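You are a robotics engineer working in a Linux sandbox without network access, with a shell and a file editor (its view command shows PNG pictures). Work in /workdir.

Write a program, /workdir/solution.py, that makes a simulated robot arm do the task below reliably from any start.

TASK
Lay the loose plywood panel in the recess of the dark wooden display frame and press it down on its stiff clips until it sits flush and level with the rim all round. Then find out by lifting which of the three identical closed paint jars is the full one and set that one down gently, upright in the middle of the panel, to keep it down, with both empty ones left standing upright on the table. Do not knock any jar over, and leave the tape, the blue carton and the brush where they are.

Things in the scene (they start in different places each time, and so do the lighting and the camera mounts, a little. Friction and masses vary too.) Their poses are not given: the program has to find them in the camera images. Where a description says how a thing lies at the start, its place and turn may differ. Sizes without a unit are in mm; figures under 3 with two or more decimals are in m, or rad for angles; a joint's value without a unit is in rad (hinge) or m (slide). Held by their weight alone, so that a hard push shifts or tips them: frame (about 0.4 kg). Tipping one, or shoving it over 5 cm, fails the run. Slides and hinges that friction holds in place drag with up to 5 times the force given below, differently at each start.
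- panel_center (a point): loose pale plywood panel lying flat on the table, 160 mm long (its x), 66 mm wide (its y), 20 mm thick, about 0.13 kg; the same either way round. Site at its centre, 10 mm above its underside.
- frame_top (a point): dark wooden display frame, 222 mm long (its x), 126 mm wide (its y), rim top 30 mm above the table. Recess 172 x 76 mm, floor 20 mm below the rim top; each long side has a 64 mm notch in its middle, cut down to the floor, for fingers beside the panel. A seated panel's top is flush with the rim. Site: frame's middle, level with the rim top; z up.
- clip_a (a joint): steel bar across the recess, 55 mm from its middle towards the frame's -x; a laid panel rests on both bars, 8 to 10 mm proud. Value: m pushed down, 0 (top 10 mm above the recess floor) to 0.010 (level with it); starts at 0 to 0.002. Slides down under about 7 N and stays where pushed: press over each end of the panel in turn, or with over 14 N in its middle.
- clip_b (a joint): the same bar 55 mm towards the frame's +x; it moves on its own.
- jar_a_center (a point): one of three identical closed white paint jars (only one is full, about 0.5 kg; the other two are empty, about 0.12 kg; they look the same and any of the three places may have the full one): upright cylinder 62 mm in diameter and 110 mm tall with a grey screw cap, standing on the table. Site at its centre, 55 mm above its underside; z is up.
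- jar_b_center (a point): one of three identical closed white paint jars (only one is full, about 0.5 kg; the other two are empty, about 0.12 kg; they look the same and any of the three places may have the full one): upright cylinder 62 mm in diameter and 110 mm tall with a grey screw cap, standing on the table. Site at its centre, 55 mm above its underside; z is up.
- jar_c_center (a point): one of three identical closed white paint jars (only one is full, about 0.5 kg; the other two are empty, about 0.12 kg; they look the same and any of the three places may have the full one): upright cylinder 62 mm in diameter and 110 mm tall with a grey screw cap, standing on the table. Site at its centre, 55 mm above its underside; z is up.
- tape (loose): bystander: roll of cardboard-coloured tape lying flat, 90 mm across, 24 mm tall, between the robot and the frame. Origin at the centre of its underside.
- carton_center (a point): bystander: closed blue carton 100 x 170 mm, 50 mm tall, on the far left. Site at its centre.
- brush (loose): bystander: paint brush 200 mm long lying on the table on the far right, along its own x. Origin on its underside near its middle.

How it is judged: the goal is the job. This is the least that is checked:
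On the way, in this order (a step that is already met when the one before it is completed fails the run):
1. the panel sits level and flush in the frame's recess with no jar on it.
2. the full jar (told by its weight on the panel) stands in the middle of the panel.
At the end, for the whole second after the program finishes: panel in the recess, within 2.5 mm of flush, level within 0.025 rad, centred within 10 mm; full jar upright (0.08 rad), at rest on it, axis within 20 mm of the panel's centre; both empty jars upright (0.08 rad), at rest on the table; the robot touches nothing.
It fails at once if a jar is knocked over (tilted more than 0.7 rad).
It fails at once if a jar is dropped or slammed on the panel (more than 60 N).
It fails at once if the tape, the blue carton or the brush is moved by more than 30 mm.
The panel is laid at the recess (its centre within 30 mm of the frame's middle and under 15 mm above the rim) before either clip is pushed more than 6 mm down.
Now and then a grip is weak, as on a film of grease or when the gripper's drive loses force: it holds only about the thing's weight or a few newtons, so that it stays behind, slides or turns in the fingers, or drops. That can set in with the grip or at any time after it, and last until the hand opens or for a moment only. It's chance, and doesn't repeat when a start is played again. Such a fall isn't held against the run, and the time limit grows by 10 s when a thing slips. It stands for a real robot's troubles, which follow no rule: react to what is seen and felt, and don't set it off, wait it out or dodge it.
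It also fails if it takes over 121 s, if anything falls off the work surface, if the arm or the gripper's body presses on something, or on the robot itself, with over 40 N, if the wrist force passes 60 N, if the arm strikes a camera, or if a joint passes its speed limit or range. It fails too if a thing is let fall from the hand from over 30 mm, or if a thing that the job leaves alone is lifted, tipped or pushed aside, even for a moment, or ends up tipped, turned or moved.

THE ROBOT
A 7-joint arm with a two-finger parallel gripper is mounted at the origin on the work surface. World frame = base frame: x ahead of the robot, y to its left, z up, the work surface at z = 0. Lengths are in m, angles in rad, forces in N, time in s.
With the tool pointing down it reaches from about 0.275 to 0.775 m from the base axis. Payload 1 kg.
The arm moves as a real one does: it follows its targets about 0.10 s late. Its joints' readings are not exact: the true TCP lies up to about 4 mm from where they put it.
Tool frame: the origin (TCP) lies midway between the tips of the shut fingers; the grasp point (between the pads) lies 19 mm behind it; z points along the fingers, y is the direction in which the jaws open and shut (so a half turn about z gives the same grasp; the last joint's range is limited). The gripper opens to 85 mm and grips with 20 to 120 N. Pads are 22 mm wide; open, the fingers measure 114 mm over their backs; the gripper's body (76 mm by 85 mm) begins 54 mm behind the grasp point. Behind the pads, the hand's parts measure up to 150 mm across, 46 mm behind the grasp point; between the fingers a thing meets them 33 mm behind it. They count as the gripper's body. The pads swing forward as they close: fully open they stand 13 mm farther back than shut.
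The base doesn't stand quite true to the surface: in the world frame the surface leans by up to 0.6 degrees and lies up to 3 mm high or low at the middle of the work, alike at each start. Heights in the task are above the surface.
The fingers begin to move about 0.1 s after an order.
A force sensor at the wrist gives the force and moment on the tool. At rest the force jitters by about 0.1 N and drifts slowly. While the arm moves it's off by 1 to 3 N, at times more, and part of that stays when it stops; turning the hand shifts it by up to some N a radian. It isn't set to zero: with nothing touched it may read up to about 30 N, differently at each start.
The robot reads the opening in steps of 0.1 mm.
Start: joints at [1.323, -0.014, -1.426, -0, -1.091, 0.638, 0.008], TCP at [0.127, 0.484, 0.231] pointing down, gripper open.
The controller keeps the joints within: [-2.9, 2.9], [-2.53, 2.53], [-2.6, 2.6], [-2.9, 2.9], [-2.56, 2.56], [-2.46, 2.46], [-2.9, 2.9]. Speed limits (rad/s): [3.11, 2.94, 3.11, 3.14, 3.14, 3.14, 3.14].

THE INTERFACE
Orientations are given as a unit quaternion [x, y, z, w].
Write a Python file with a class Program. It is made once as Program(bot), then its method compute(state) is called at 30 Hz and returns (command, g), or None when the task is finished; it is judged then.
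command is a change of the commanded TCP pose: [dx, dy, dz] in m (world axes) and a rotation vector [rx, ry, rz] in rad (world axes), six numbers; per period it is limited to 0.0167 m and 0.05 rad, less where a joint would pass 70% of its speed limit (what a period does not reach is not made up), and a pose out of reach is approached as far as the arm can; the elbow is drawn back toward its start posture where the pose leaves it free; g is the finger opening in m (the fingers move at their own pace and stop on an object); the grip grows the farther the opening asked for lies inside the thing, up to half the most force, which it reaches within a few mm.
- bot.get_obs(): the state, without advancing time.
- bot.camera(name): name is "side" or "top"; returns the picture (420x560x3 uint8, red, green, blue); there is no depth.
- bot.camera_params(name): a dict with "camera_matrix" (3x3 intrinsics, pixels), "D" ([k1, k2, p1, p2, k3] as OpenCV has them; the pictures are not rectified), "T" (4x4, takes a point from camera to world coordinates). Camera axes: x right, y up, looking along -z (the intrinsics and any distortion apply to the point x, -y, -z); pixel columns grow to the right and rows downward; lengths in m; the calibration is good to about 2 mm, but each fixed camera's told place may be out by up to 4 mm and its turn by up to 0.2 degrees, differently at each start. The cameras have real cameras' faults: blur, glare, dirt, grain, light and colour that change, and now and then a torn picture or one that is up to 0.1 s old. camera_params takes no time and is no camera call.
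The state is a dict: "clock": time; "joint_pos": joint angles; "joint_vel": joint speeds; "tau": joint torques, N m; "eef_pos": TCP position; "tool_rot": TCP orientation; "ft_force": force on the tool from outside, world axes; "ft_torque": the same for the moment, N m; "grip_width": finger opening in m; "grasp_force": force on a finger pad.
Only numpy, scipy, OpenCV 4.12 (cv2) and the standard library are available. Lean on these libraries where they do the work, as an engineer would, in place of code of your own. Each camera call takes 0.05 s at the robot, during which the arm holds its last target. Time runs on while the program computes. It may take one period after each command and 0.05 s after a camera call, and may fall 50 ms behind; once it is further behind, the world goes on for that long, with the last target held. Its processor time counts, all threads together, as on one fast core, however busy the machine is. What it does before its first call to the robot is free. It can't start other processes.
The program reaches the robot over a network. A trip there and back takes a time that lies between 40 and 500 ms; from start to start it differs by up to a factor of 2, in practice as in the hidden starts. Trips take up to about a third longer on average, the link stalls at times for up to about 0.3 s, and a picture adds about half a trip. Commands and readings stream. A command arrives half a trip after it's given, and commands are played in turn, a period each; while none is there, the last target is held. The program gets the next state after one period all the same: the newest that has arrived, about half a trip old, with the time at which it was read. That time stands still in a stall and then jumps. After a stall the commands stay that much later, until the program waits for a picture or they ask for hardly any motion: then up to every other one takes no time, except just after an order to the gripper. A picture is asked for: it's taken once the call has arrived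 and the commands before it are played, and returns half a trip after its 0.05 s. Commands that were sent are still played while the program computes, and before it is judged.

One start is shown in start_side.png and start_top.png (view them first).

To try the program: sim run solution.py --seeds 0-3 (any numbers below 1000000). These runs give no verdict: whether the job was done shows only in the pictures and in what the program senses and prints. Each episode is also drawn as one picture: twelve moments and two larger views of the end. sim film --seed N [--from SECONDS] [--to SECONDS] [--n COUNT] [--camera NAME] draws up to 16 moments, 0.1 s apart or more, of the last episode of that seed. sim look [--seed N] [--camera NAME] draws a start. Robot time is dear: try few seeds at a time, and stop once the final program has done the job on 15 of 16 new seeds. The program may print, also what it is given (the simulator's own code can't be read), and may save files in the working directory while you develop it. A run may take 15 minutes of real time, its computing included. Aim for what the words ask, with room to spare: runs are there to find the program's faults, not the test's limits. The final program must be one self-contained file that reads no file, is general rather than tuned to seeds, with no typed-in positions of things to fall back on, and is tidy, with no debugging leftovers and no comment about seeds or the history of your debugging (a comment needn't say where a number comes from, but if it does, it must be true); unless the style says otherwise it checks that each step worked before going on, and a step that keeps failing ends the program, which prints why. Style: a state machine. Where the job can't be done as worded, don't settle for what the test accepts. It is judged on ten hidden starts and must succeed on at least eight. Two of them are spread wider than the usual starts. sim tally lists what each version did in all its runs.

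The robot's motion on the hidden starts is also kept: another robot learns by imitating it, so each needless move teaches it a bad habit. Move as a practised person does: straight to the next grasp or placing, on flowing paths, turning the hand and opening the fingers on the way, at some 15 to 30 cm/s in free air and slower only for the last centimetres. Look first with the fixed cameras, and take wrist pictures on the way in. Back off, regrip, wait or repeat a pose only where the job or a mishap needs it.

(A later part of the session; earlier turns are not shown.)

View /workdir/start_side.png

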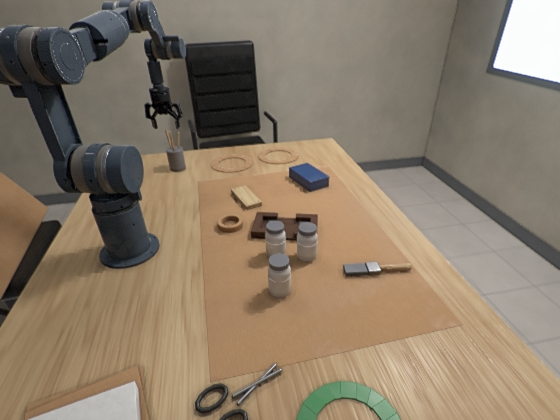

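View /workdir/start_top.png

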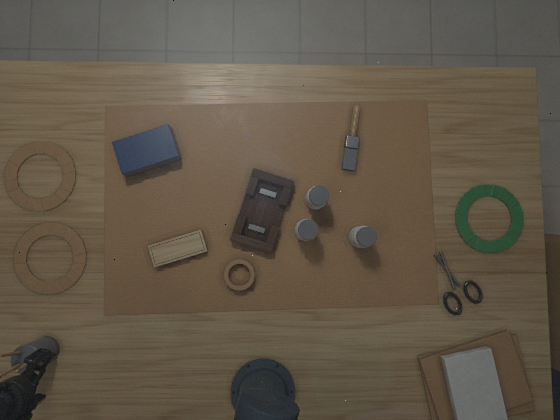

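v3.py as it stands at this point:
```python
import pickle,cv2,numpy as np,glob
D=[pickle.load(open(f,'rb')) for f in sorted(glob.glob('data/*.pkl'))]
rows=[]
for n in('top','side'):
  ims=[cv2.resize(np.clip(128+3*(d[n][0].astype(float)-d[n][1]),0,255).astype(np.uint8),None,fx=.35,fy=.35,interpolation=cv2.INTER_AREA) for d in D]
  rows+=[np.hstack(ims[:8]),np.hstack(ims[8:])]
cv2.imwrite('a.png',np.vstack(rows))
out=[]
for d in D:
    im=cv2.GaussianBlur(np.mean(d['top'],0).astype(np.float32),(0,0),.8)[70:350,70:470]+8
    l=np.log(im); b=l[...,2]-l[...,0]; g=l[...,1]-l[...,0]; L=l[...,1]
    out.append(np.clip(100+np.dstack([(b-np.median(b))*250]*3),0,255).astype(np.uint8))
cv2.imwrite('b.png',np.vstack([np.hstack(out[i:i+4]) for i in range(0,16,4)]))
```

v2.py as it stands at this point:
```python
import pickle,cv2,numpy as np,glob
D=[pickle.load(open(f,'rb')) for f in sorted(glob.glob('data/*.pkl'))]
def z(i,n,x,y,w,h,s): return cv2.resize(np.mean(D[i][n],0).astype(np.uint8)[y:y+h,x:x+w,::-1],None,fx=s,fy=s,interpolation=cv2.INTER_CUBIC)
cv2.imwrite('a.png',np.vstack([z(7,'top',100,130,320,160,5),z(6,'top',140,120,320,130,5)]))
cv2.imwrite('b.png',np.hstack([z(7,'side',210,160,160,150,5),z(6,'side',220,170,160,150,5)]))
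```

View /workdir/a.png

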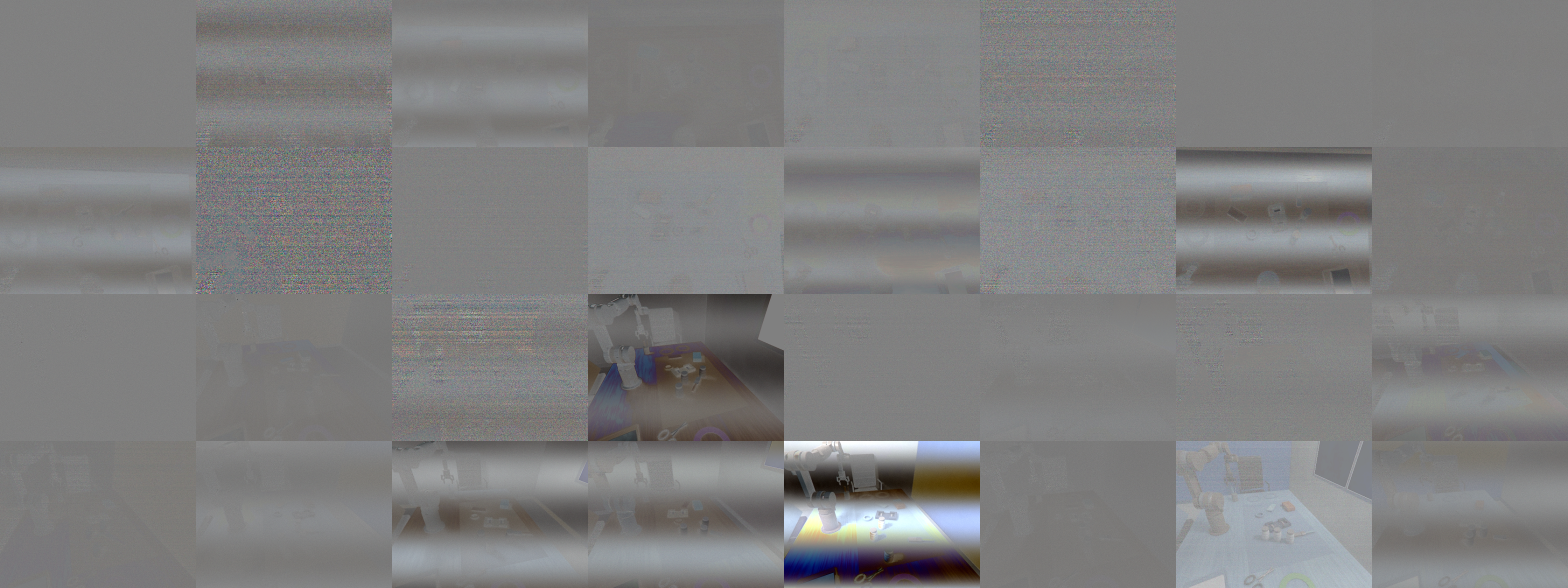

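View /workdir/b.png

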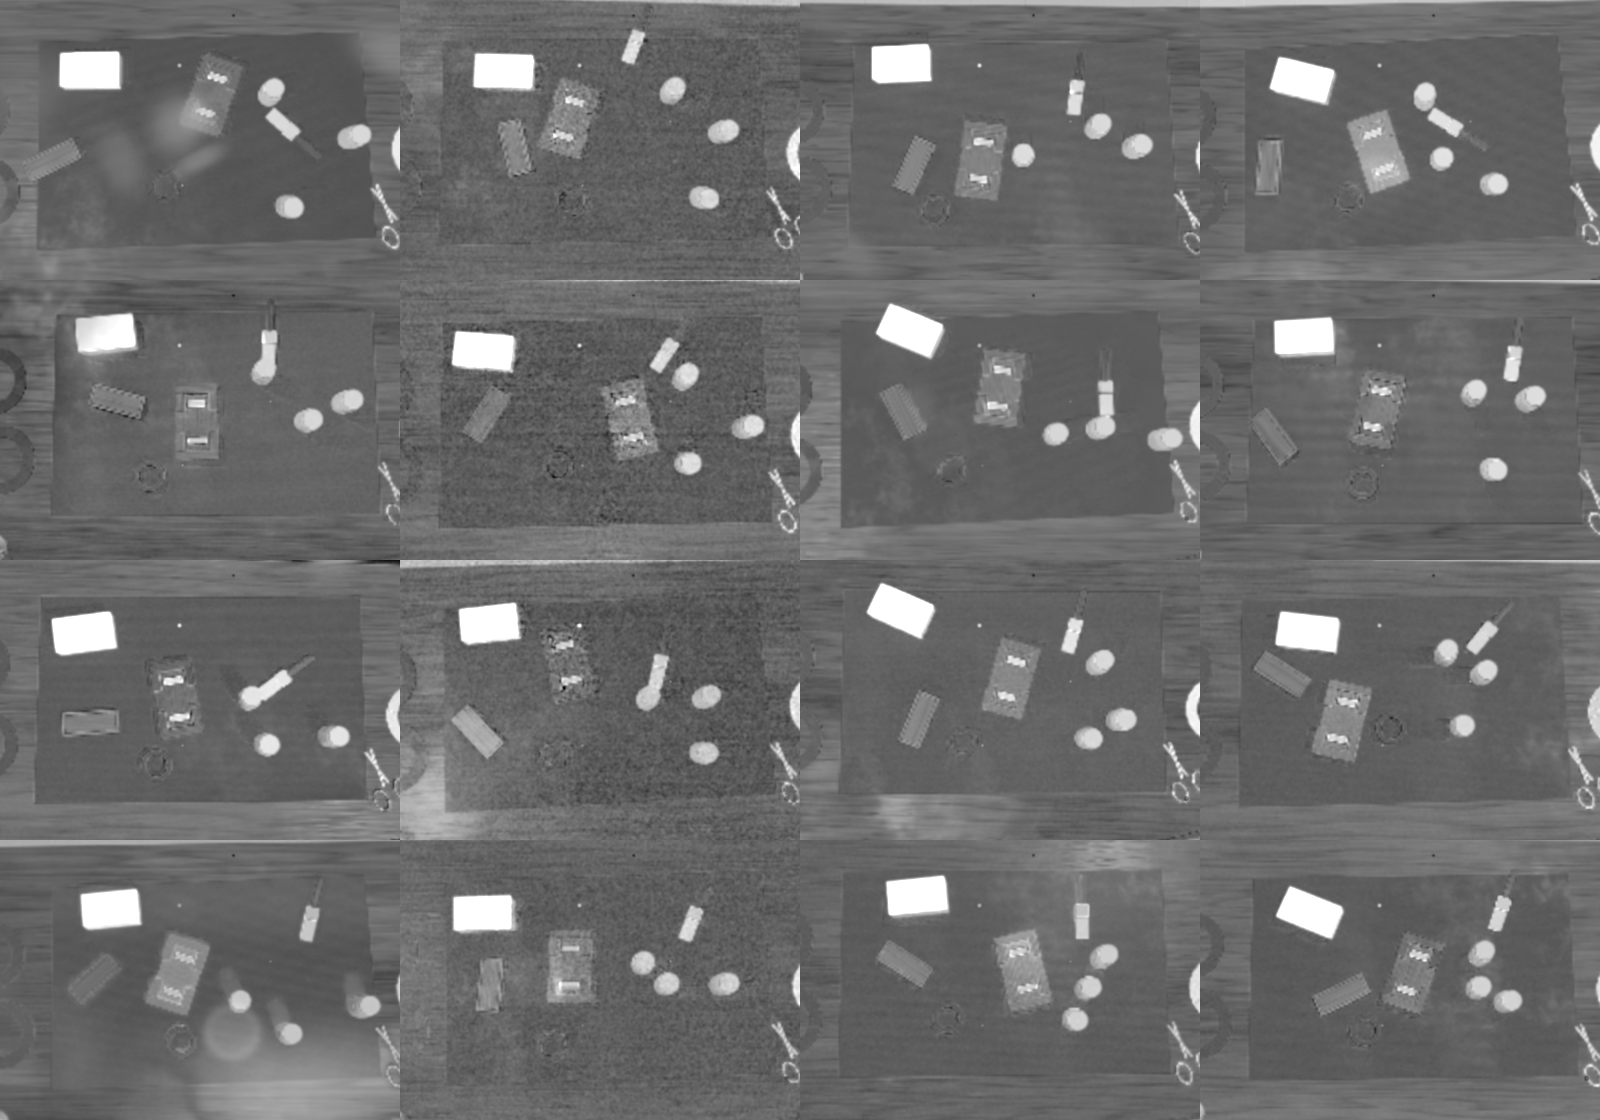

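```bash
cd /workdir; cat > vis.py <<'E'
import cv2
import numpy as np
from scipy import ndimage, optimize
from scipy.spatial.transform import Rotation

cv2.setNumThreads(1)

# Sizes of the things, m.
PANEL_HALF = (0.080, 0.033)
PANEL_THICK = 0.020
INLAY_HALF = (0.074, 0.027)       # dark line on the panel's face
FRAME_HALF = (0.111, 0.063)
RIM_HEIGHT = 0.030
NOTCH_HALF = 0.032
CLIP_X = 0.055
CLIP_HALF = (0.008, 0.025)
CLIP_HEIGHT = 0.019
JAR_RADIUS = 0.031
JAR_HEIGHT = 0.110
CAP_RADIUS = 0.027

WORK_CENTRE, WORK_HALF = (0.50, 0.0), (0.36, 0.66)     # the area that is searched


def unit(angle):
    return np.array([np.cos(angle), np.sin(angle)])


def wrap(angle, period=np.pi):
    return (angle + period / 2) % period - period / 2


def to_world(pose, points):
    """Points (..., 3) given in the level frame pose = (x, y, yaw), in world coordinates."""
    c, s = unit(pose[2])
    return points @ np.array([[c, s, 0], [-s, c, 0], [0, 0, 1]]) + (pose[0], pose[1], 0)


# ---------------------------------------------------------------- perception

class View:
    """Undistorted pictures of one camera as two maps: log brightness and log blue-to-red."""

    def __init__(self, params, pictures):
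        k = np.asarray(params["camera_matrix"], float)
        rgb = np.median(np.array(pictures, np.float32), axis=0)
        rgb = cv2.undistort(rgb, k, np.asarray(params["D"], float)) + 8.0
        self.light = cv2.GaussianBlur(np.log(rgb @ np.float32([0.3, 0.55, 0.15])), (0, 0), 0.5)
        self.blue = cv2.GaussianBlur(np.log(rgb[..., 2] / rgb[..., 0]), (0, 0), 0.8)
        self.matrix = k @ np.diag([1, -1, -1]) @ np.linalg.inv(params["T"])[:3]
        self.blue -= np.median(self.plan(self.blue, 0.0, WORK_CENTRE, (0.25, 0.45), 0.01))

    def project(self, points):
        p = points @ self.matrix[:, :3].T + self.matrix[:, 3]
        return p[..., :2] / p[..., 2:]

    def sample(self, image, points):
        pixels = self.project(points)
        return ndimage.map_coordinates(image, [pixels[..., 1], pixels[..., 0]], order=1, mode="nearest")

    def plan(self, image, z, centre, half, step):
        """The image laid out on the plane at height z: columns along x, rows along y."""
        grid = np.array([[step, 0, centre[0] - half[0]], [0, step, centre[1] - half[1]], [0, 0, z], [0, 0, 1]])
        size = tuple(int(2 * h / step) + 1 for h in half)
        return cv2.warpPerspective(image, self.matrix @ grid, size, borderMode=cv2.BORDER_REPLICATE,
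                                   flags=cv2.INTER_LINEAR | cv2.WARP_INVERSE_MAP)


def outline(half, z, centre_x=0.0, step=0.003):
    """Points along the sides of a level rectangle, and their outward normals."""
    points, normals = [], []
    for axis in (0, 1):
        reach = half[1 - axis] - 0.002
        for along in np.linspace(-reach, reach, int(2 * reach / step) + 1):
            for sign in (-1, 1):
                point, normal = np.array([centre_x, 0, z]), np.zeros(3)
                point[axis] += sign * half[axis]
                point[1 - axis] += along
                normal[axis] = sign
                points.append(point)
                normals.append(normal)
    return np.array(points), np.array(normals)


def box(x, y, half, step):
    """Anti-aliased mask of a rectangle."""
    return np.clip((half[0] - abs(x)) / step + 0.5, 0, 1) * np.clip((half[1] - abs(y)) / step + 0.5, 0, 1)


def peaks(score, count, spacing):
    """Row and column of the highest local maxima."""
    rows, cols = np.nonzero(score == ndimage.maximum_filter(score, spacing))
    best = np.argsort(-score[rows, cols])[:count]
    return list(zip(rows[best], cols[best]))


def search(plan, draw, radius, step, turns, count):
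    """Best poses of the pattern draw(x, y) in a plan of the work area."""
    n = int(radius / step)
    x, y = np.meshgrid(*[np.arange(-n, n + 1) * step] * 2)
    yaws = np.arange(turns) * np.pi / turns
    scores = np.array([cv2.matchTemplate(plan, np.float32(draw(c * x + s * y, c * y - s * x)), cv2.TM_CCORR)
                       for c, s in map(unit, yaws)])
    corner = np.subtract(WORK_CENTRE, WORK_HALF) + n * step
    return [np.array([*(corner + (col * step, row * step)), yaws[scores[:, row, col].argmax()]])
            for row, col in peaks(scores.max(axis=0), count, 9)]


def refine(score, start, steps):
    """The local maximum of score near start, and its value."""
    simplex = np.vstack([np.zeros(len(start)), np.eye(len(start))])
    fit = optimize.minimize(lambda u: -score(start + u * steps), simplex[0], method="Nelder-Mead",
                            options=dict(initial_simplex=simplex, xatol=0.03, fatol=1.0))
    return start + fit.x * steps, -fit.fun


def inlay_contrast(view, pose, z):
    """For each point of the panel's inlay line, how much darker it is than both its sides (-1 to 1)."""
    points, normals = INLAY
    probes = points + (0, 0, z) + np.array([-0.0035, 0, 0.0035])[:, None, None] * normals
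    inner, line, outer = view.sample(view.light, to_world(pose, probes))
    return np.tanh((inner + outer - 2 * line - 0.5 * abs(inner - outer)) / 0.25)


INLAY = outline(INLAY_HALF, 0.0)


def find_panel(view, z=PANEL_THICK):
    """Pose of the panel whose face is at height z, and the quality of the fit."""
    step = 0.003
    plan = view.plan(view.light, z, WORK_CENTRE, WORK_HALF, step)
    detail = np.tanh((plan - cv2.GaussianBlur(plan, (0, 0), 1.5)) / 0.05)

    def draw(x, y):
        edge = np.maximum(abs(x) - INLAY_HALF[0], abs(y) - INLAY_HALF[1]) / 0.003
        return (edge ** 2 - 1) * np.exp(-edge ** 2 / 2)

    fits = [refine(lambda p: inlay_contrast(view, p, z).mean(), pose, (0.002, 0.002, 0.02))
            for pose in search(detail, draw, 0.09, step, 60, 5)]
    return max(fits, key=lambda fit: fit[1])


def frame_edges():
    """Points and normals (towards the brighter side) of the frame's rim and of its clips."""
    points, normals = outline(FRAME_HALF, RIM_HEIGHT)
    keep = abs(points[:, 0]) > NOTCH_HALF
    clips = [outline(CLIP_HALF, CLIP_HEIGHT, x, 0.002) for x in (-CLIP_X, CLIP_X)]
    return (np.vstack([points[keep]] + [c[0] for c in clips]),
            np.vstack([normals[keep]] + [-c[1] for c in clips]))


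FRAME_EDGES = frame_edges()


def frame_contrast(view, pose):
    points, normals = FRAME_EDGES
    dark, bright = view.sample(view.light, to_world(pose, points + np.array([-0.002, 0.002])[:, None, None] * normals))
    return np.tanh((bright - dark) / 0.8).mean()


def find_frame(view):
    """Pose of the frame, and the quality of the fit."""
    step = 0.005
    plan = view.plan(cv2.GaussianBlur(view.light, (0, 0), 0.8), RIM_HEIGHT, WORK_CENTRE, WORK_HALF, step)

    def draw(x, y):
        body = box(x, y, FRAME_HALF, step)
        border = box(x, y, np.add(FRAME_HALF, 0.015), step) - body
        clips = box(abs(x) - CLIP_X, y, CLIP_HALF, step)
        wood = body - clips
        return border / border.sum() + clips / clips.sum() - 2 * wood / wood.sum()

    fits = [refine(lambda p: frame_contrast(view, p), pose, (0.003, 0.003, 0.03))
            for pose in search(plan, draw, 0.15, step, 36, 3)]
    return max(fits, key=lambda fit: fit[1])


CIRCLE = np.array([(*unit(a), 0) for a in np.arange(48) * np.pi / 24])


def cap_contrast(view, xy, z=JAR_HEIGHT):
    """How clearly a cap's edge shows: the cap is bluer than the table and darker than its jar."""
    probes = (*xy, z) + (CAP_RADIUS + np.array([-0.002, 0.002]))[:, None, None] * CIRCLE
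    blue, light = view.sample(view.blue, probes), view.sample(view.light, probes)
    return np.tanh(np.hypot(np.maximum(blue[0] - blue[1], 0) / 0.25, (light[0] - light[1]) / 0.5)).mean()


def greyness(view, points):
    """1 where all the points look grey or white, 0 where they are brown or strongly blue."""
    blue = view.sample(view.blue, points)
    return float(np.mean(np.clip(blue / 0.2, 0, 1) * np.clip((1.2 - blue) / 0.2, 0, 1)))


def find_jars(top, side):
    """Places of upright jars with the quality of each fit, best first."""
    step = 0.003
    plan = top.plan(top.blue, JAR_HEIGHT, WORK_CENTRE, WORK_HALF, step)
    grey = np.float32(np.clip(plan, 0, 0.5) * (plan < 1.1))
    light = top.plan(top.light, JAR_HEIGHT, WORK_CENTRE, WORK_HALF, step)
    x, y = np.meshgrid(*[np.arange(-12, 13) * step] * 2)
    r = np.hypot(x, y)
    ring = np.exp(-((r - CAP_RADIUS) / step) ** 2) / r.clip(step)
    edges = np.zeros_like(plan)
    for image, scale in ((plan, 0.25), (light, 0.5)):
        gy, gx = np.gradient(image / scale)
        size = np.hypot(gx, gy) + 0.25
        for product, kernel in ((gx * gx, x * x), (gy * gy, y * y), (2 * gx * gy, x * y)):
            edges += cv2.filter2D(product / size ** 2, -1, ring * kernel / r.clip(step))
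    disc = np.float32(r < CAP_RADIUS - step)
    score = edges * cv2.filter2D(grey, -1, disc / disc.sum())
    body = np.array([(dx, 0, z) for dx in (-0.018, 0, 0.018) for z in np.linspace(0.02, 0.10, 5)])
    fits = []
    for row, col in peaks(score, 12, 9):
        start = np.subtract(WORK_CENTRE, WORK_HALF) + (col * step, row * step)
        xy, edge = refine(lambda p: cap_contrast(top, p), start, (0.002, 0.002))
        cap = (*xy, JAR_HEIGHT) + 0.8 * CAP_RADIUS * CIRCLE
        fits.append((xy, edge * greyness(top, cap) ** 2 * greyness(side, body + (*xy, 0)) ** 2))
    jars = []
    for xy, quality in sorted(fits, key=lambda fit: -fit[1]):
        if all(np.linalg.norm(xy - other) > 1.9 * JAR_RADIUS for other, _ in jars):
            jars.append((xy, quality))
    return jars
E
cat > t1.py <<'E'
import pickle,glob,time
from vis import *
np.set_printoptions(precision=4,suppress=True,linewidth=170)
D=[pickle.load(open(f,'rb')) for f in sorted(glob.glob('data/*.pkl'))]
P=[];F=[];J=[];ims=[]
def crop(v,pose,z,h=(.13,.08)):
    x,y=np.meshgrid(np.arange(-h[0],h[0]+1e-6,.0005),np.arange(-h[1],h[1]+1e-6,.0005))
    a=v.sample(v.light,to_world(pose,np.dstack([x,y,x*0+z]))); return (a-a.mean())/a.std()
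for i,d in enumerate(D):
    t=time.process_time()
    top=View(d['par']['top'],d['top']);side=View(d['par']['side'],d['side'])
    p=find_panel(top);t1=time.process_time();f=find_frame(top);t2=time.process_time();j=find_jars(top,side)
    print(i,p[0],round(p[1],2),f[0],round(f[1],2),np.array([q for _,q in j[:5]]).round(2),np.array([t1-t,t2-t1,time.process_time()-t2]).round(2))
    P.append(crop(top,p[0],.02));F.append(crop(top,f[0],.02));J+=[crop(top,(*xy,0),.11) for xy,_ in j[:3]]
    im=cv2.resize(d['top'][0][...,::-1],None,fx=2,fy=2,interpolation=cv2.INTER_CUBIC)
    for pts in [to_world(p[0],INLAY[0]+(0,0,.02)),to_world(f[0],FRAME_EDGES[0])]+[(*xy,.11)+CAP_RADIUS*CIRCLE for xy,_ in j[:3]]:
        for u in (top.project(pts)*2+1).astype(int)[::1]: im[u[1],u[0]]=(0,255,0)
    ims.append(im[180:600,160:940])
cv2.imwrite('a.png',np.vstack([np.hstack(ims[i:i+2]) for i in (0,4,8,12)]))
M=[np.mean(a,0) for a in(P,F,J)]
cv2.imwrite('b.png',np.clip(128+50*np.hstack(M),0,255).astype(np.uint8))
def prof(a,c,kind):
    g=a if kind=='v' else -abs(np.gradient(a))
    return [((k-c)*.5,round(float(g[k]),2)) for k in range(1,len(a)-1) if g[k]<g[k-1] and g[k]<g[k+1] and (kind=='v' or g[k]<-.03)]
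print(prof(M[0][140:180].mean(0),260,'v'));print(prof(M[0][:,200:320].mean(1),160,'v'))
print(prof(M[0][140:180].mean(0),260,'e'));print(prof(M[0][:,200:320].mean(1),160,'e'))
print(prof(M[1][140:180].mean(0),260,'e'));print(prof(M[1][:,145:155].mean(1),160,'e'))
print(prof(M[2][155:165].mean(0),260,'e'));print(prof(M[2][:,255:265].mean(1),160,'e'))
E
python3 t1.py
```

View /workdir/a.png

View /workdir/b.png

```text
0 [0.4708 0.4191 2.0111] 0.37 [ 0.6681 -0.0434  2.8042] 0.33 [0.66 0.65 0.63 0.23 0.11] [0.14 0.03 0.07]
1 [0.4971 0.2516 0.2735] 0.3 [0.5977 0.0842 2.8516] 0.35 [0.64 0.59 0.58 0.41 0.37] [0.1  0.03 0.07]
2 [0.4741 0.275  2.7419] 0.36 [0.4784 0.0708 3.0313] 0.27 [0.67 0.65 0.59 0.2  0.1 ] [0.1  0.03 0.07]
3 [0.4701 0.3819 3.1016] 0.38 [0.4995 0.067  0.3133] 0.37 [0.62 0.62 0.62 0.07 0.05] [0.09 0.03 0.07]
4 [0.5533 0.2621 1.3415] 0.42 [0.5074 0.0284 0.0562] 0.3 [0.59 0.58 0.48 0.43 0.16] [0.1  0.03 0.06]
5 [0.564  0.3308 2.6133] 0.29 [ 0.5412 -0.0952  0.2261] 0.32 [0.62 0.61 0.58 0.14 0.12] [0.1  0.03 0.06]
6 [ 0.6116 -0.0047  2.9883] 0.3 [ 0.6192 -0.0068  2.9896] 0.4 [0.55 0.54 0.52 0.23 0.17] [0.1  0.03 0.07]
7 [0.5483 0.0512 2.9484] 0.3 [0.5625 0.0834 2.9479] 0.31 [0.67 0.64 0.62 0.43 0.4 ] [0.1  0.03 0.06]
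8 [0.4615 0.3124 1.6703] 0.35 [0.5297 0.0537 0.2027] 0.38 [0.7  0.65 0.54 0.31 0.14] [0.11 0.03 0.07]
9 [0.4585 0.349  0.7425] 0.31 [0.6575 0.0923 0.1943] 0.38 [0.53 0.51 0.46 0.33 0.15] [0.12 0.03 0.06]
10 [ 0.569  -0.0311  2.8987] 0.27 [ 0.5743 -0.0415  2.8928] 0.31 [0.61 0.6  0.55 0.29 0.14] [0.11 0.03 0.06]
11 [0.5359 0.1919 1.3269] 0.26 [0.4701 0.165  2.9122] 0.35 [0.61 0.59 0.57 0.24 0.15] [0.1  0.04 0.07]
12 [0.5529 0.3341 2.2975] 0.31 [0.5489 0.08   2.8111] 0.28 [0.58 0.55 0.44 0.2  0.12] [0.11 0.04 0.07]
13 [0.6336 0.0557 1.589 ] 0.23 [ 0.5741  0.096  -0.0192] 0.33 [0.59 0.59 0.59 0.39 0.23] [0.11 0.03 0.07]
14 [0.5393 0.2739 1.023 ] 0.4 [ 0.5412 -0.0731  0.255 ] 0.3 [0.57 0.56 0.55 0.28 0.21] [0.11 0.04 0.07]
15 [0.4619 0.195  2.0419] 0.44 [ 0.5421 -0.0208  2.8226] 0.39 [0.62 0.6  0.58 0.29 0.25] [0.1  0.03 0.06]
[(-116.5, -0.09), (-92.5, -0.69), (-82.5, -0.88), (-74.0, -1.45), (-62.5, 0.96), (-47.0, 0.91), (-36.5, 0.81), (-29.0, 0.84), (-8.0, 0.68), (8.5, 0.72), (11.0, 0.73), (26.0, 0.82), (35.0, 0.79), (74.0, -0.22), (82.5, 0.27), (93.5, -0.37), (109.0, 0.08)]
[(-47.0, -0.68), (-35.0, -0.29), (-27.5, -0.62), (-16.5, 0.5), (4.0, 0.82), (16.0, 0.44), (27.0, -0.79), (48.5, -0.61)]
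[(-96.0, -0.04), (-76.5, -0.08), (-70.5, -0.28), (-64.5, -0.04), (-61.0, -0.05), (-54.5, -0.04), (39.0, -0.05), (55.5, -0.04), (70.0, -0.09), (76.5, -0.07), (84.5, -0.05), (90.0, -0.12)]
[(-54.0, -0.04), (-43.0, -0.09), (-37.5, -0.07), (-29.5, -0.05), (-23.5, -0.13), (14.0, -0.05), (18.0, -0.05), (23.5, -0.17), (29.5, -0.05), (37.0, -0.05), (43.5, -0.06)]
[(-129.0, -0.05), (-112.5, -0.06), (-87.0, -0.13), (-80.0, -0.05), (-69.0, -0.04), (-63.0, -0.38), (-47.0, -0.37), (-41.0, -0.06), (41.0, -0.07), (47.0, -0.36), (63.0, -0.38), (69.0, -0.05), (79.0, -0.06), (86.0, -0.14), (115.0, -0.06), (129.0, -0.04)]
[(-77.0, -0.03), (-65.5, -0.05), (-37.5, -0.14), (-25.5, -0.44), (25.5, -0.45), (37.5, -0.17), (63.5, -0.08), (68.0, -0.04), (73.5, -0.04), (78.0, -0.04)]
[(-34.5, -0.05), (-32.0, -0.06), (-26.5, -0.1), (26.0, -0.06), (29.5, -0.05)]
[(-28.0, -0.07), (24.0, -0.06), (28.0, -0.21), (35.0, -0.08), (38.0, -0.06), (42.5, -0.04), (45.5, -0.07), (47.5, -0.08), (51.0, -0.05)]
```

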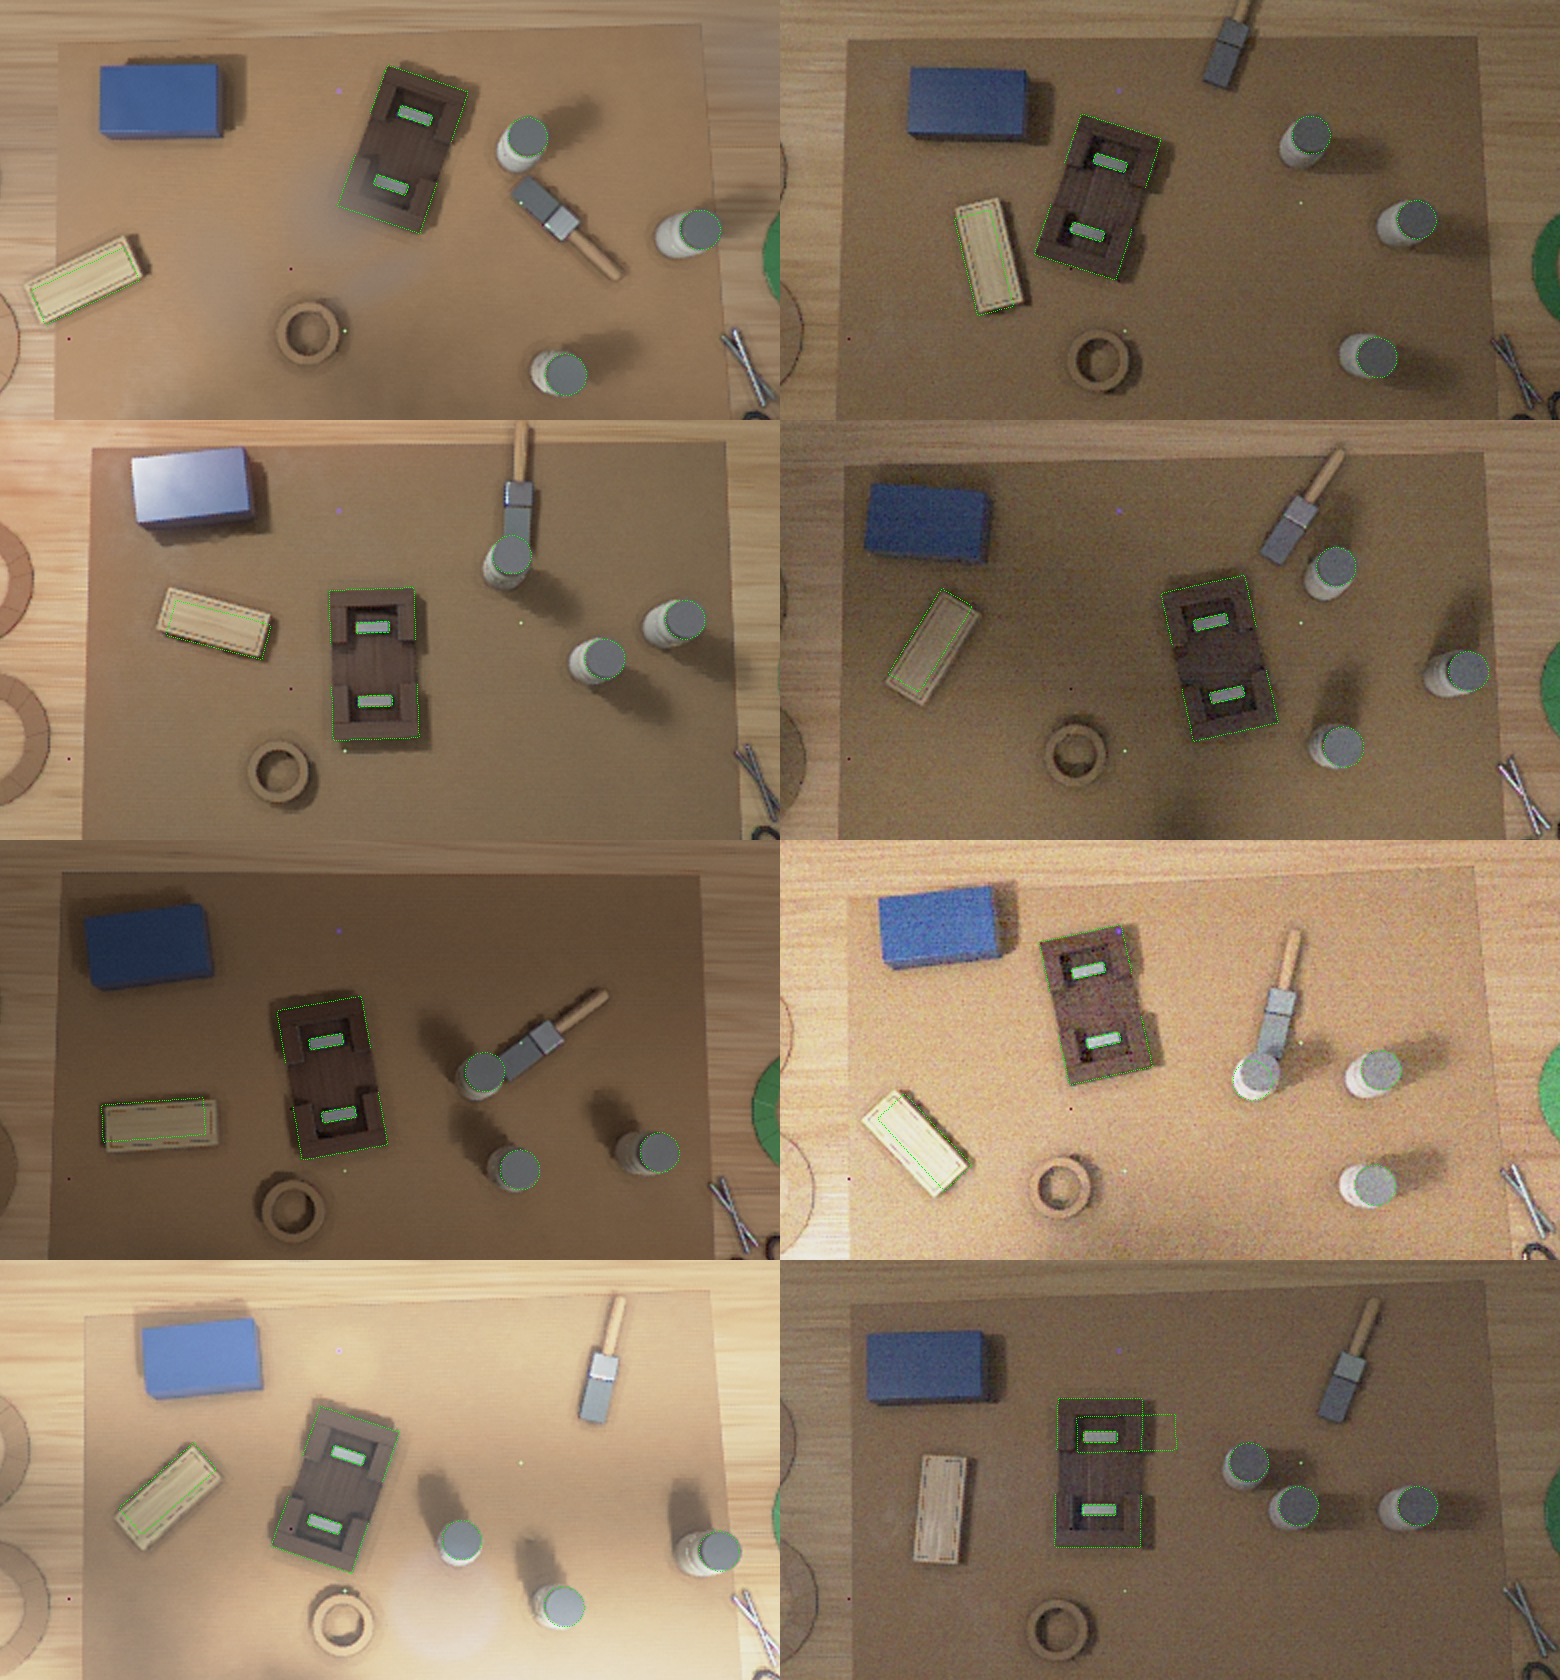

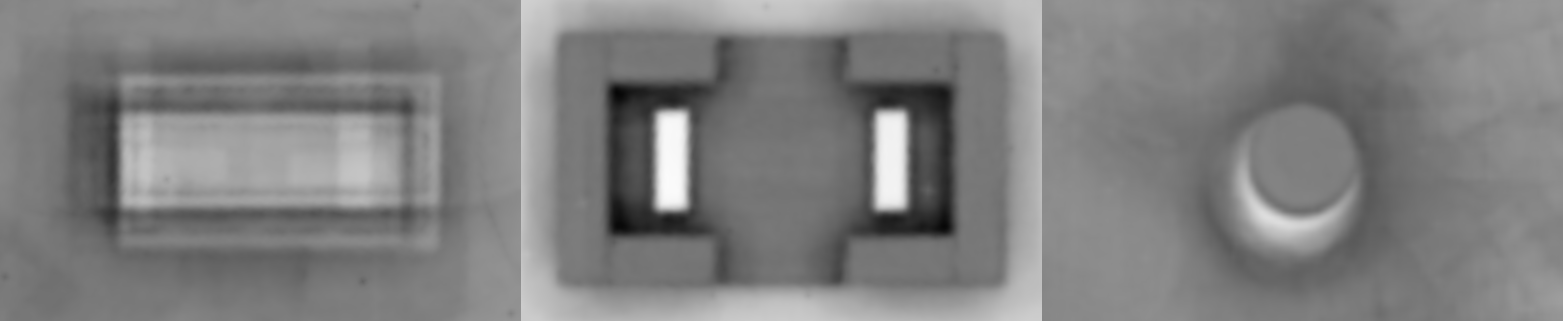

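```bash
cd /workdir; cat > v3.py <<'E'
import pickle,cv2,numpy as np,glob
D=[pickle.load(open(f,'rb')) for f in sorted(glob.glob('data/*.pkl'))]
C=[(52,160),(114,148),(114,165),(68,167),(117,121),(87,134),(102,131),(73,156),(90,162),(77,171),(118,159),(82,114),(93,138),(91,145),(104,123),(141,154)]
out=[]
for d,(x,y) in zip(D,C):
    x+=70;y+=70
    r=d['top'][0][y-40:y+40,x-40:x+40]
    l=np.log(r.astype(np.float32)+8); b=l[...,2]-l[...,0]; g=l[...,1]-l[...,0]; L=l[...,1]
    f=lambda a,k:np.dstack([np.clip(110+(a-np.median(a))*k,0,255)]*3).astype(np.uint8)
    out.append(cv2.resize(np.hstack([r[...,::-1],f(L,200),f(g,600),f(b,400)]),None,fx=2.5,fy=2.5,interpolation=cv2.INTER_NEAREST))
cv2.imwrite('b.png',np.vstack([np.hstack(out[i:i+2]) for i in range(0,16,2)]))
E
python3 v3.py
```

View /workdir/b.png

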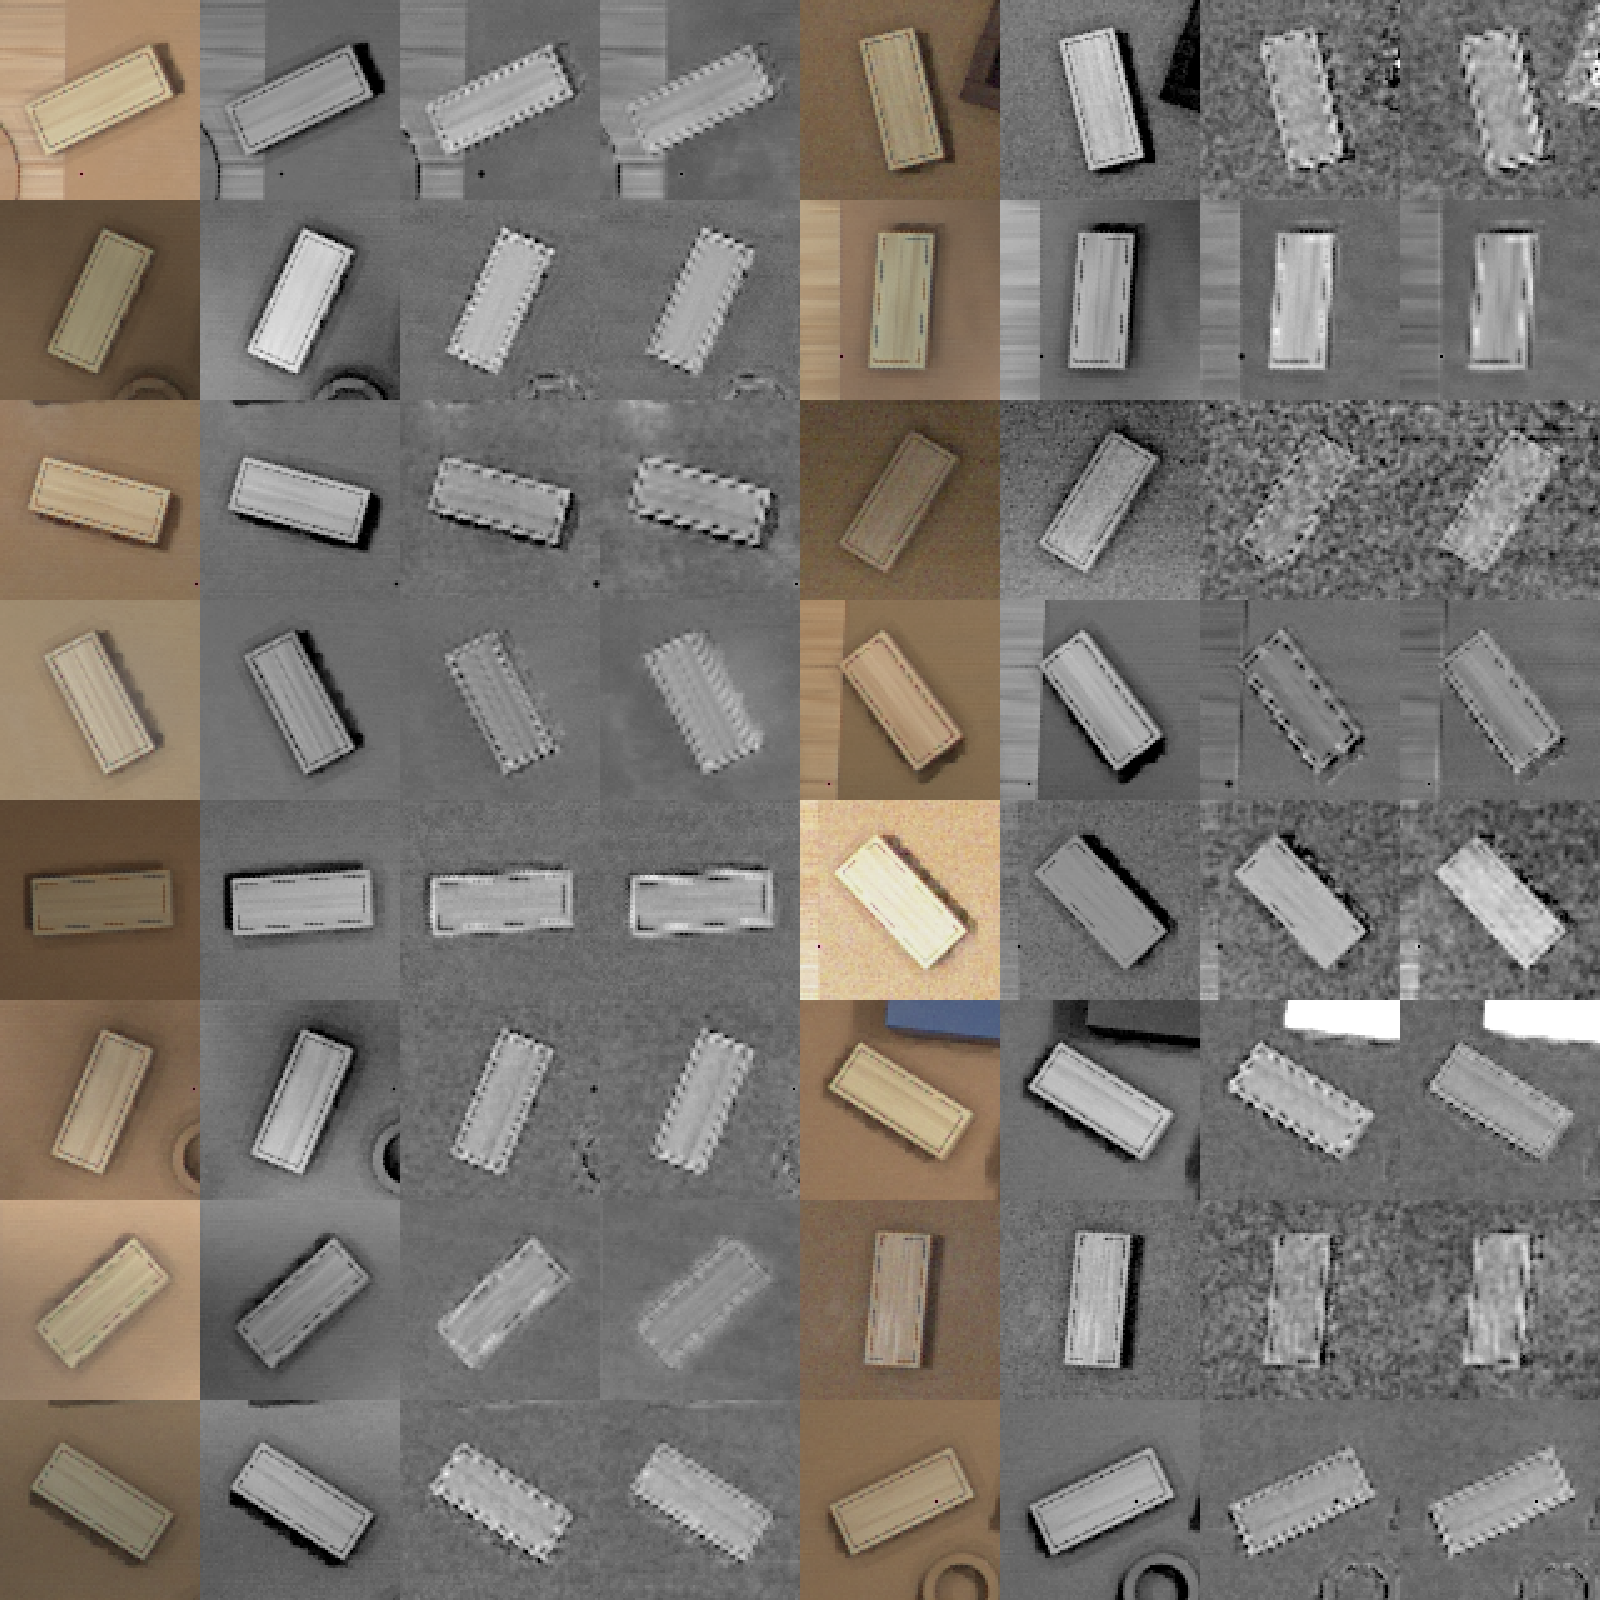

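```bash
cd /workdir; python3 - <<'E'
s=open('vis.py').read()
a=s.index('def box(');b=s.index('def peaks(')
s=s[:a]+s[b:]
a=s.index('def search(');b=s.index('def refine(')
s=s[:a]+'''def search(view, edges, z, count):
    """Rough poses, in the whole work area, at which the picture brightens along the edges' normals."""
    step, turns = 0.004, 45
    gy, gx = np.gradient(cv2.GaussianBlur(view.plan(view.light, z, WORK_CENTRE, WORK_HALF, step), (0, 0), 0.8))
    slope = np.dstack([gx, gy]) / (np.hypot(gx, gy)[..., None] + 0.04)
    points, normals = edges
    n = int(np.hypot(*points[:, :2].T).max() / step) + 1
    yaws = np.arange(turns) * np.pi / turns
    scores = []
    for yaw in yaws:
        cols, rows = np.rint(to_world((0, 0, yaw), points)[:, :2].T / step).astype(int) + n
        pattern = np.zeros((2 * n + 1, 2 * n + 1, 2), np.float32)
        np.add.at(pattern, (rows, cols), to_world((0, 0, yaw), normals)[:, :2])
        scores.append(cv2.matchTemplate(slope, pattern, cv2.TM_CCORR))
    scores = np.array(scores)
    corner = np.subtract(WORK_CENTRE, WORK_HALF) + n * step
    return [np.array([*(corner + (col * step, row * step)), yaws[scores[:, row, col].argmax()]])
            for row, col in peaks(scores.max(axis=0), count, 5)]


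'''+s[b:]
a=s.index('def inlay_contrast(');b=s.index('def frame_edges(')
s=s[:a]+'''PANEL_EDGES = outline(PANEL_HALF, 0.0)
INLAY = outline(INLAY_HALF, 0.0)


def across(view, pose, edges, offsets, z=0.0):
    """Brightness at each of the offsets along the edges' normals."""
    points, normals = edges
    probes = points + (0, 0, z) + np.reshape(offsets, (-1, 1, 1)) * normals
    return view.sample(view.light, to_world(pose, probes))


def panel_contrast(view, pose, z):
    """How well the picture shows a bright face with its dark inlay line at this pose and height."""
    inside, outside = across(view, pose, PANEL_EDGES, (-0.002, 0.002), z)
    inner, line, outer = across(view, pose, INLAY, (-0.0035, 0, 0.0035), z)
    return 0.7 * np.tanh((inside - outside) / 0.3).mean() + 0.3 * np.tanh((np.minimum(inner, outer) - line) / 0.12).mean()


def find_panel(view, z=PANEL_THICK):
    """Pose of the panel whose face is at height z, and the quality of the fit."""
    fits = [refine(lambda p: panel_contrast(view, p, z), pose, (0.002, 0.002, 0.02))
            for pose in search(view, (PANEL_EDGES[0], -PANEL_EDGES[1]), z, 6)]
    return max(fits, key=lambda fit: fit[1])


'''+s[b:]
a=s.index('def frame_contrast(');b=s.index('CIRCLE =')
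s=s[:a]+'''def frame_contrast(view, pose):
    dark, bright = across(view, pose, FRAME_EDGES, (-0.002, 0.002))
    return np.tanh((bright - dark) / 0.8).mean()


def find_frame(view):
    """Pose of the frame, and the quality of the fit."""
    fits = [refine(lambda p: frame_contrast(view, p), pose, (0.003, 0.003, 0.03))
            for pose in search(view, FRAME_EDGES, RIM_HEIGHT, 4)]
    return max(fits, key=lambda fit: fit[1])


'''+s[b:]
s=s.replace('INLAY_HALF = (0.074, 0.027)','INLAY_HALF = (0.073, 0.026)').replace('CAP_RADIUS = 0.027','CAP_RADIUS = 0.0275')
s=s.replace("(light[0] - light[1]) / 0.5)).mean()","(light[0] - light[1]) / 0.5))")
s=s.replace("xy, edge = refine(lambda p: cap_contrast(top, p), start, (0.002, 0.002))","xy, _ = refine(lambda p: cap_contrast(top, p).mean(), start, (0.002, 0.002))\n        edge = np.sort(cap_contrast(top, xy))[:len(CIRCLE) // 2].mean()")
open('vis.py','w').write(s)
E
python3 t1.py
```

View /workdir/b.png

```text
0 [0.4794 0.4229 2.0181] 0.64 [ 0.668  -0.0434  2.8046] 0.33 [0.62 0.61 0.58 0.12 0.07] [0.31 0.19 0.07]
1 [0.5092 0.245  0.2672] 0.8 [0.5977 0.0842 2.8513] 0.35 [0.58 0.56 0.54 0.08 0.05] [0.29 0.18 0.07]
2 [0.4616 0.27   2.7449] 0.77 [0.4784 0.0708 3.0309] 0.27 [0.59 0.58 0.53 0.11 0.08] [0.28 0.18 0.07]
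3 [0.4602 0.3931 3.0876] 0.7 [0.4995 0.067  0.3145] 0.37 [0.53 0.51 0.5  0.03 0.02] [0.28 0.19 0.07]
4 [0.5656 0.2709 1.3298] 0.77 [0.5074 0.0284 0.056 ] 0.3 [0.55 0.52 0.29 0.06 0.02] [0.28 0.19 0.07]
5 [0.552  0.3277 2.6094] 0.68 [ 0.5412 -0.0952  0.2265] 0.32 [0.58 0.56 0.49 0.04 0.03] [0.29 0.19 0.07]
6 [0.5528 0.2837 0.4791] 0.67 [ 0.6191 -0.0069  2.9897] 0.4 [0.51 0.49 0.44 0.05 0.04] [0.29 0.18 0.06]
7 [0.4749 0.3896 0.6933] 0.7 [0.5625 0.0835 2.9486] 0.31 [0.59 0.59 0.52 0.22 0.05] [0.26 0.19 0.07]
8 [0.453  0.3009 1.6655] 0.72 [0.5297 0.0537 0.2023] 0.38 [0.64 0.54 0.37 0.04 0.02] [0.28 0.18 0.07]
9 [0.4575 0.3643 0.7479] 0.56 [0.6575 0.0923 0.1947] 0.38 [0.45 0.42 0.21 0.08 0.08] [0.29 0.18 0.07]
10 [0.4456 0.2302 2.7871] 0.77 [ 0.5743 -0.0415  2.8932] 0.31 [0.57 0.5  0.49 0.08 0.06] [0.27 0.18 0.07]
11 [0.6058 0.3442 1.0116] 0.77 [0.4701 0.1649 2.9123] 0.35 [0.53 0.52 0.42 0.14 0.03] [0.28 0.18 0.07]
12 [0.5392 0.3346 2.3103] 0.5 [0.5489 0.08   2.8107] 0.28 [0.53 0.48 0.35 0.06 0.03] [0.28 0.18 0.06]
13 [0.5229 0.3343 3.0673] 0.72 [ 0.5741  0.096  -0.0192] 0.33 [0.54 0.52 0.51 0.08 0.04] [0.27 0.18 0.06]
14 [0.5529 0.2769 1.0247] 0.73 [ 0.5412 -0.0731  0.2548] 0.3 [0.47 0.44 0.44 0.11 0.03] [0.3  0.19 0.07]
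15 [0.4748 0.1908 2.0393] 0.75 [ 0.5421 -0.0209  2.8224] 0.39 [0.53 0.49 0.49 0.17 0.04] [0.28 0.18 0.07]
[(-84.5, -2.41), (-72.5, 0.65), (-57.5, 1.38), (-46.0, 1.37), (-38.0, 1.37), (-29.0, 1.36), (-21.0, 1.36), (-12.5, 1.36), (-1.5, 1.38), (45.0, 1.47), (50.5, 1.47), (73.0, 0.86), (84.0, -1.28), (110.0, -0.11)]
[(-70.5, -0.13), (-37.5, -1.69), (-26.0, 0.6), (-2.5, 1.38), (8.5, 1.34), (26.0, 0.59), (37.5, -1.94)]
[(-96.0, -0.06), (-92.5, -0.07), (-91.0, -0.07), (-87.5, -0.08), (-80.0, -0.38), (-74.5, -0.11), (-71.0, -0.11), (71.0, -0.1), (74.5, -0.1), (80.0, -0.32), (86.0, -0.06), (87.5, -0.06), (92.0, -0.05), (94.5, -0.03)]
[(-46.5, -0.07), (-40.5, -0.06), (-33.0, -0.31), (-27.5, -0.11), (-24.0, -0.11), (24.0, -0.12), (27.5, -0.12), (33.5, -0.36), (40.5, -0.08), (47.5, -0.05)]
[(-129.0, -0.05), (-112.5, -0.06), (-87.0, -0.13), (-79.5, -0.05), (-69.0, -0.04), (-63.0, -0.38), (-47.0, -0.37), (-41.0, -0.06), (41.0, -0.07), (47.0, -0.36), (63.0, -0.38), (69.0, -0.05), (79.0, -0.06), (86.0, -0.14), (115.0, -0.06), (129.0, -0.04)]
[(-77.0, -0.03), (-66.0, -0.06), (-38.0, -0.14), (-25.5, -0.44), (25.5, -0.45), (37.5, -0.17), (63.5, -0.08), (68.0, -0.04), (73.5, -0.04), (78.0, -0.04)]
[(-32.5, -0.07), (-27.0, -0.13), (25.5, -0.06), (28.5, -0.06)]
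[(-27.5, -0.07), (23.5, -0.08), (28.0, -0.25), (35.0, -0.09), (38.5, -0.06), (45.0, -0.06), (48.0, -0.07), (51.0, -0.04)]
```

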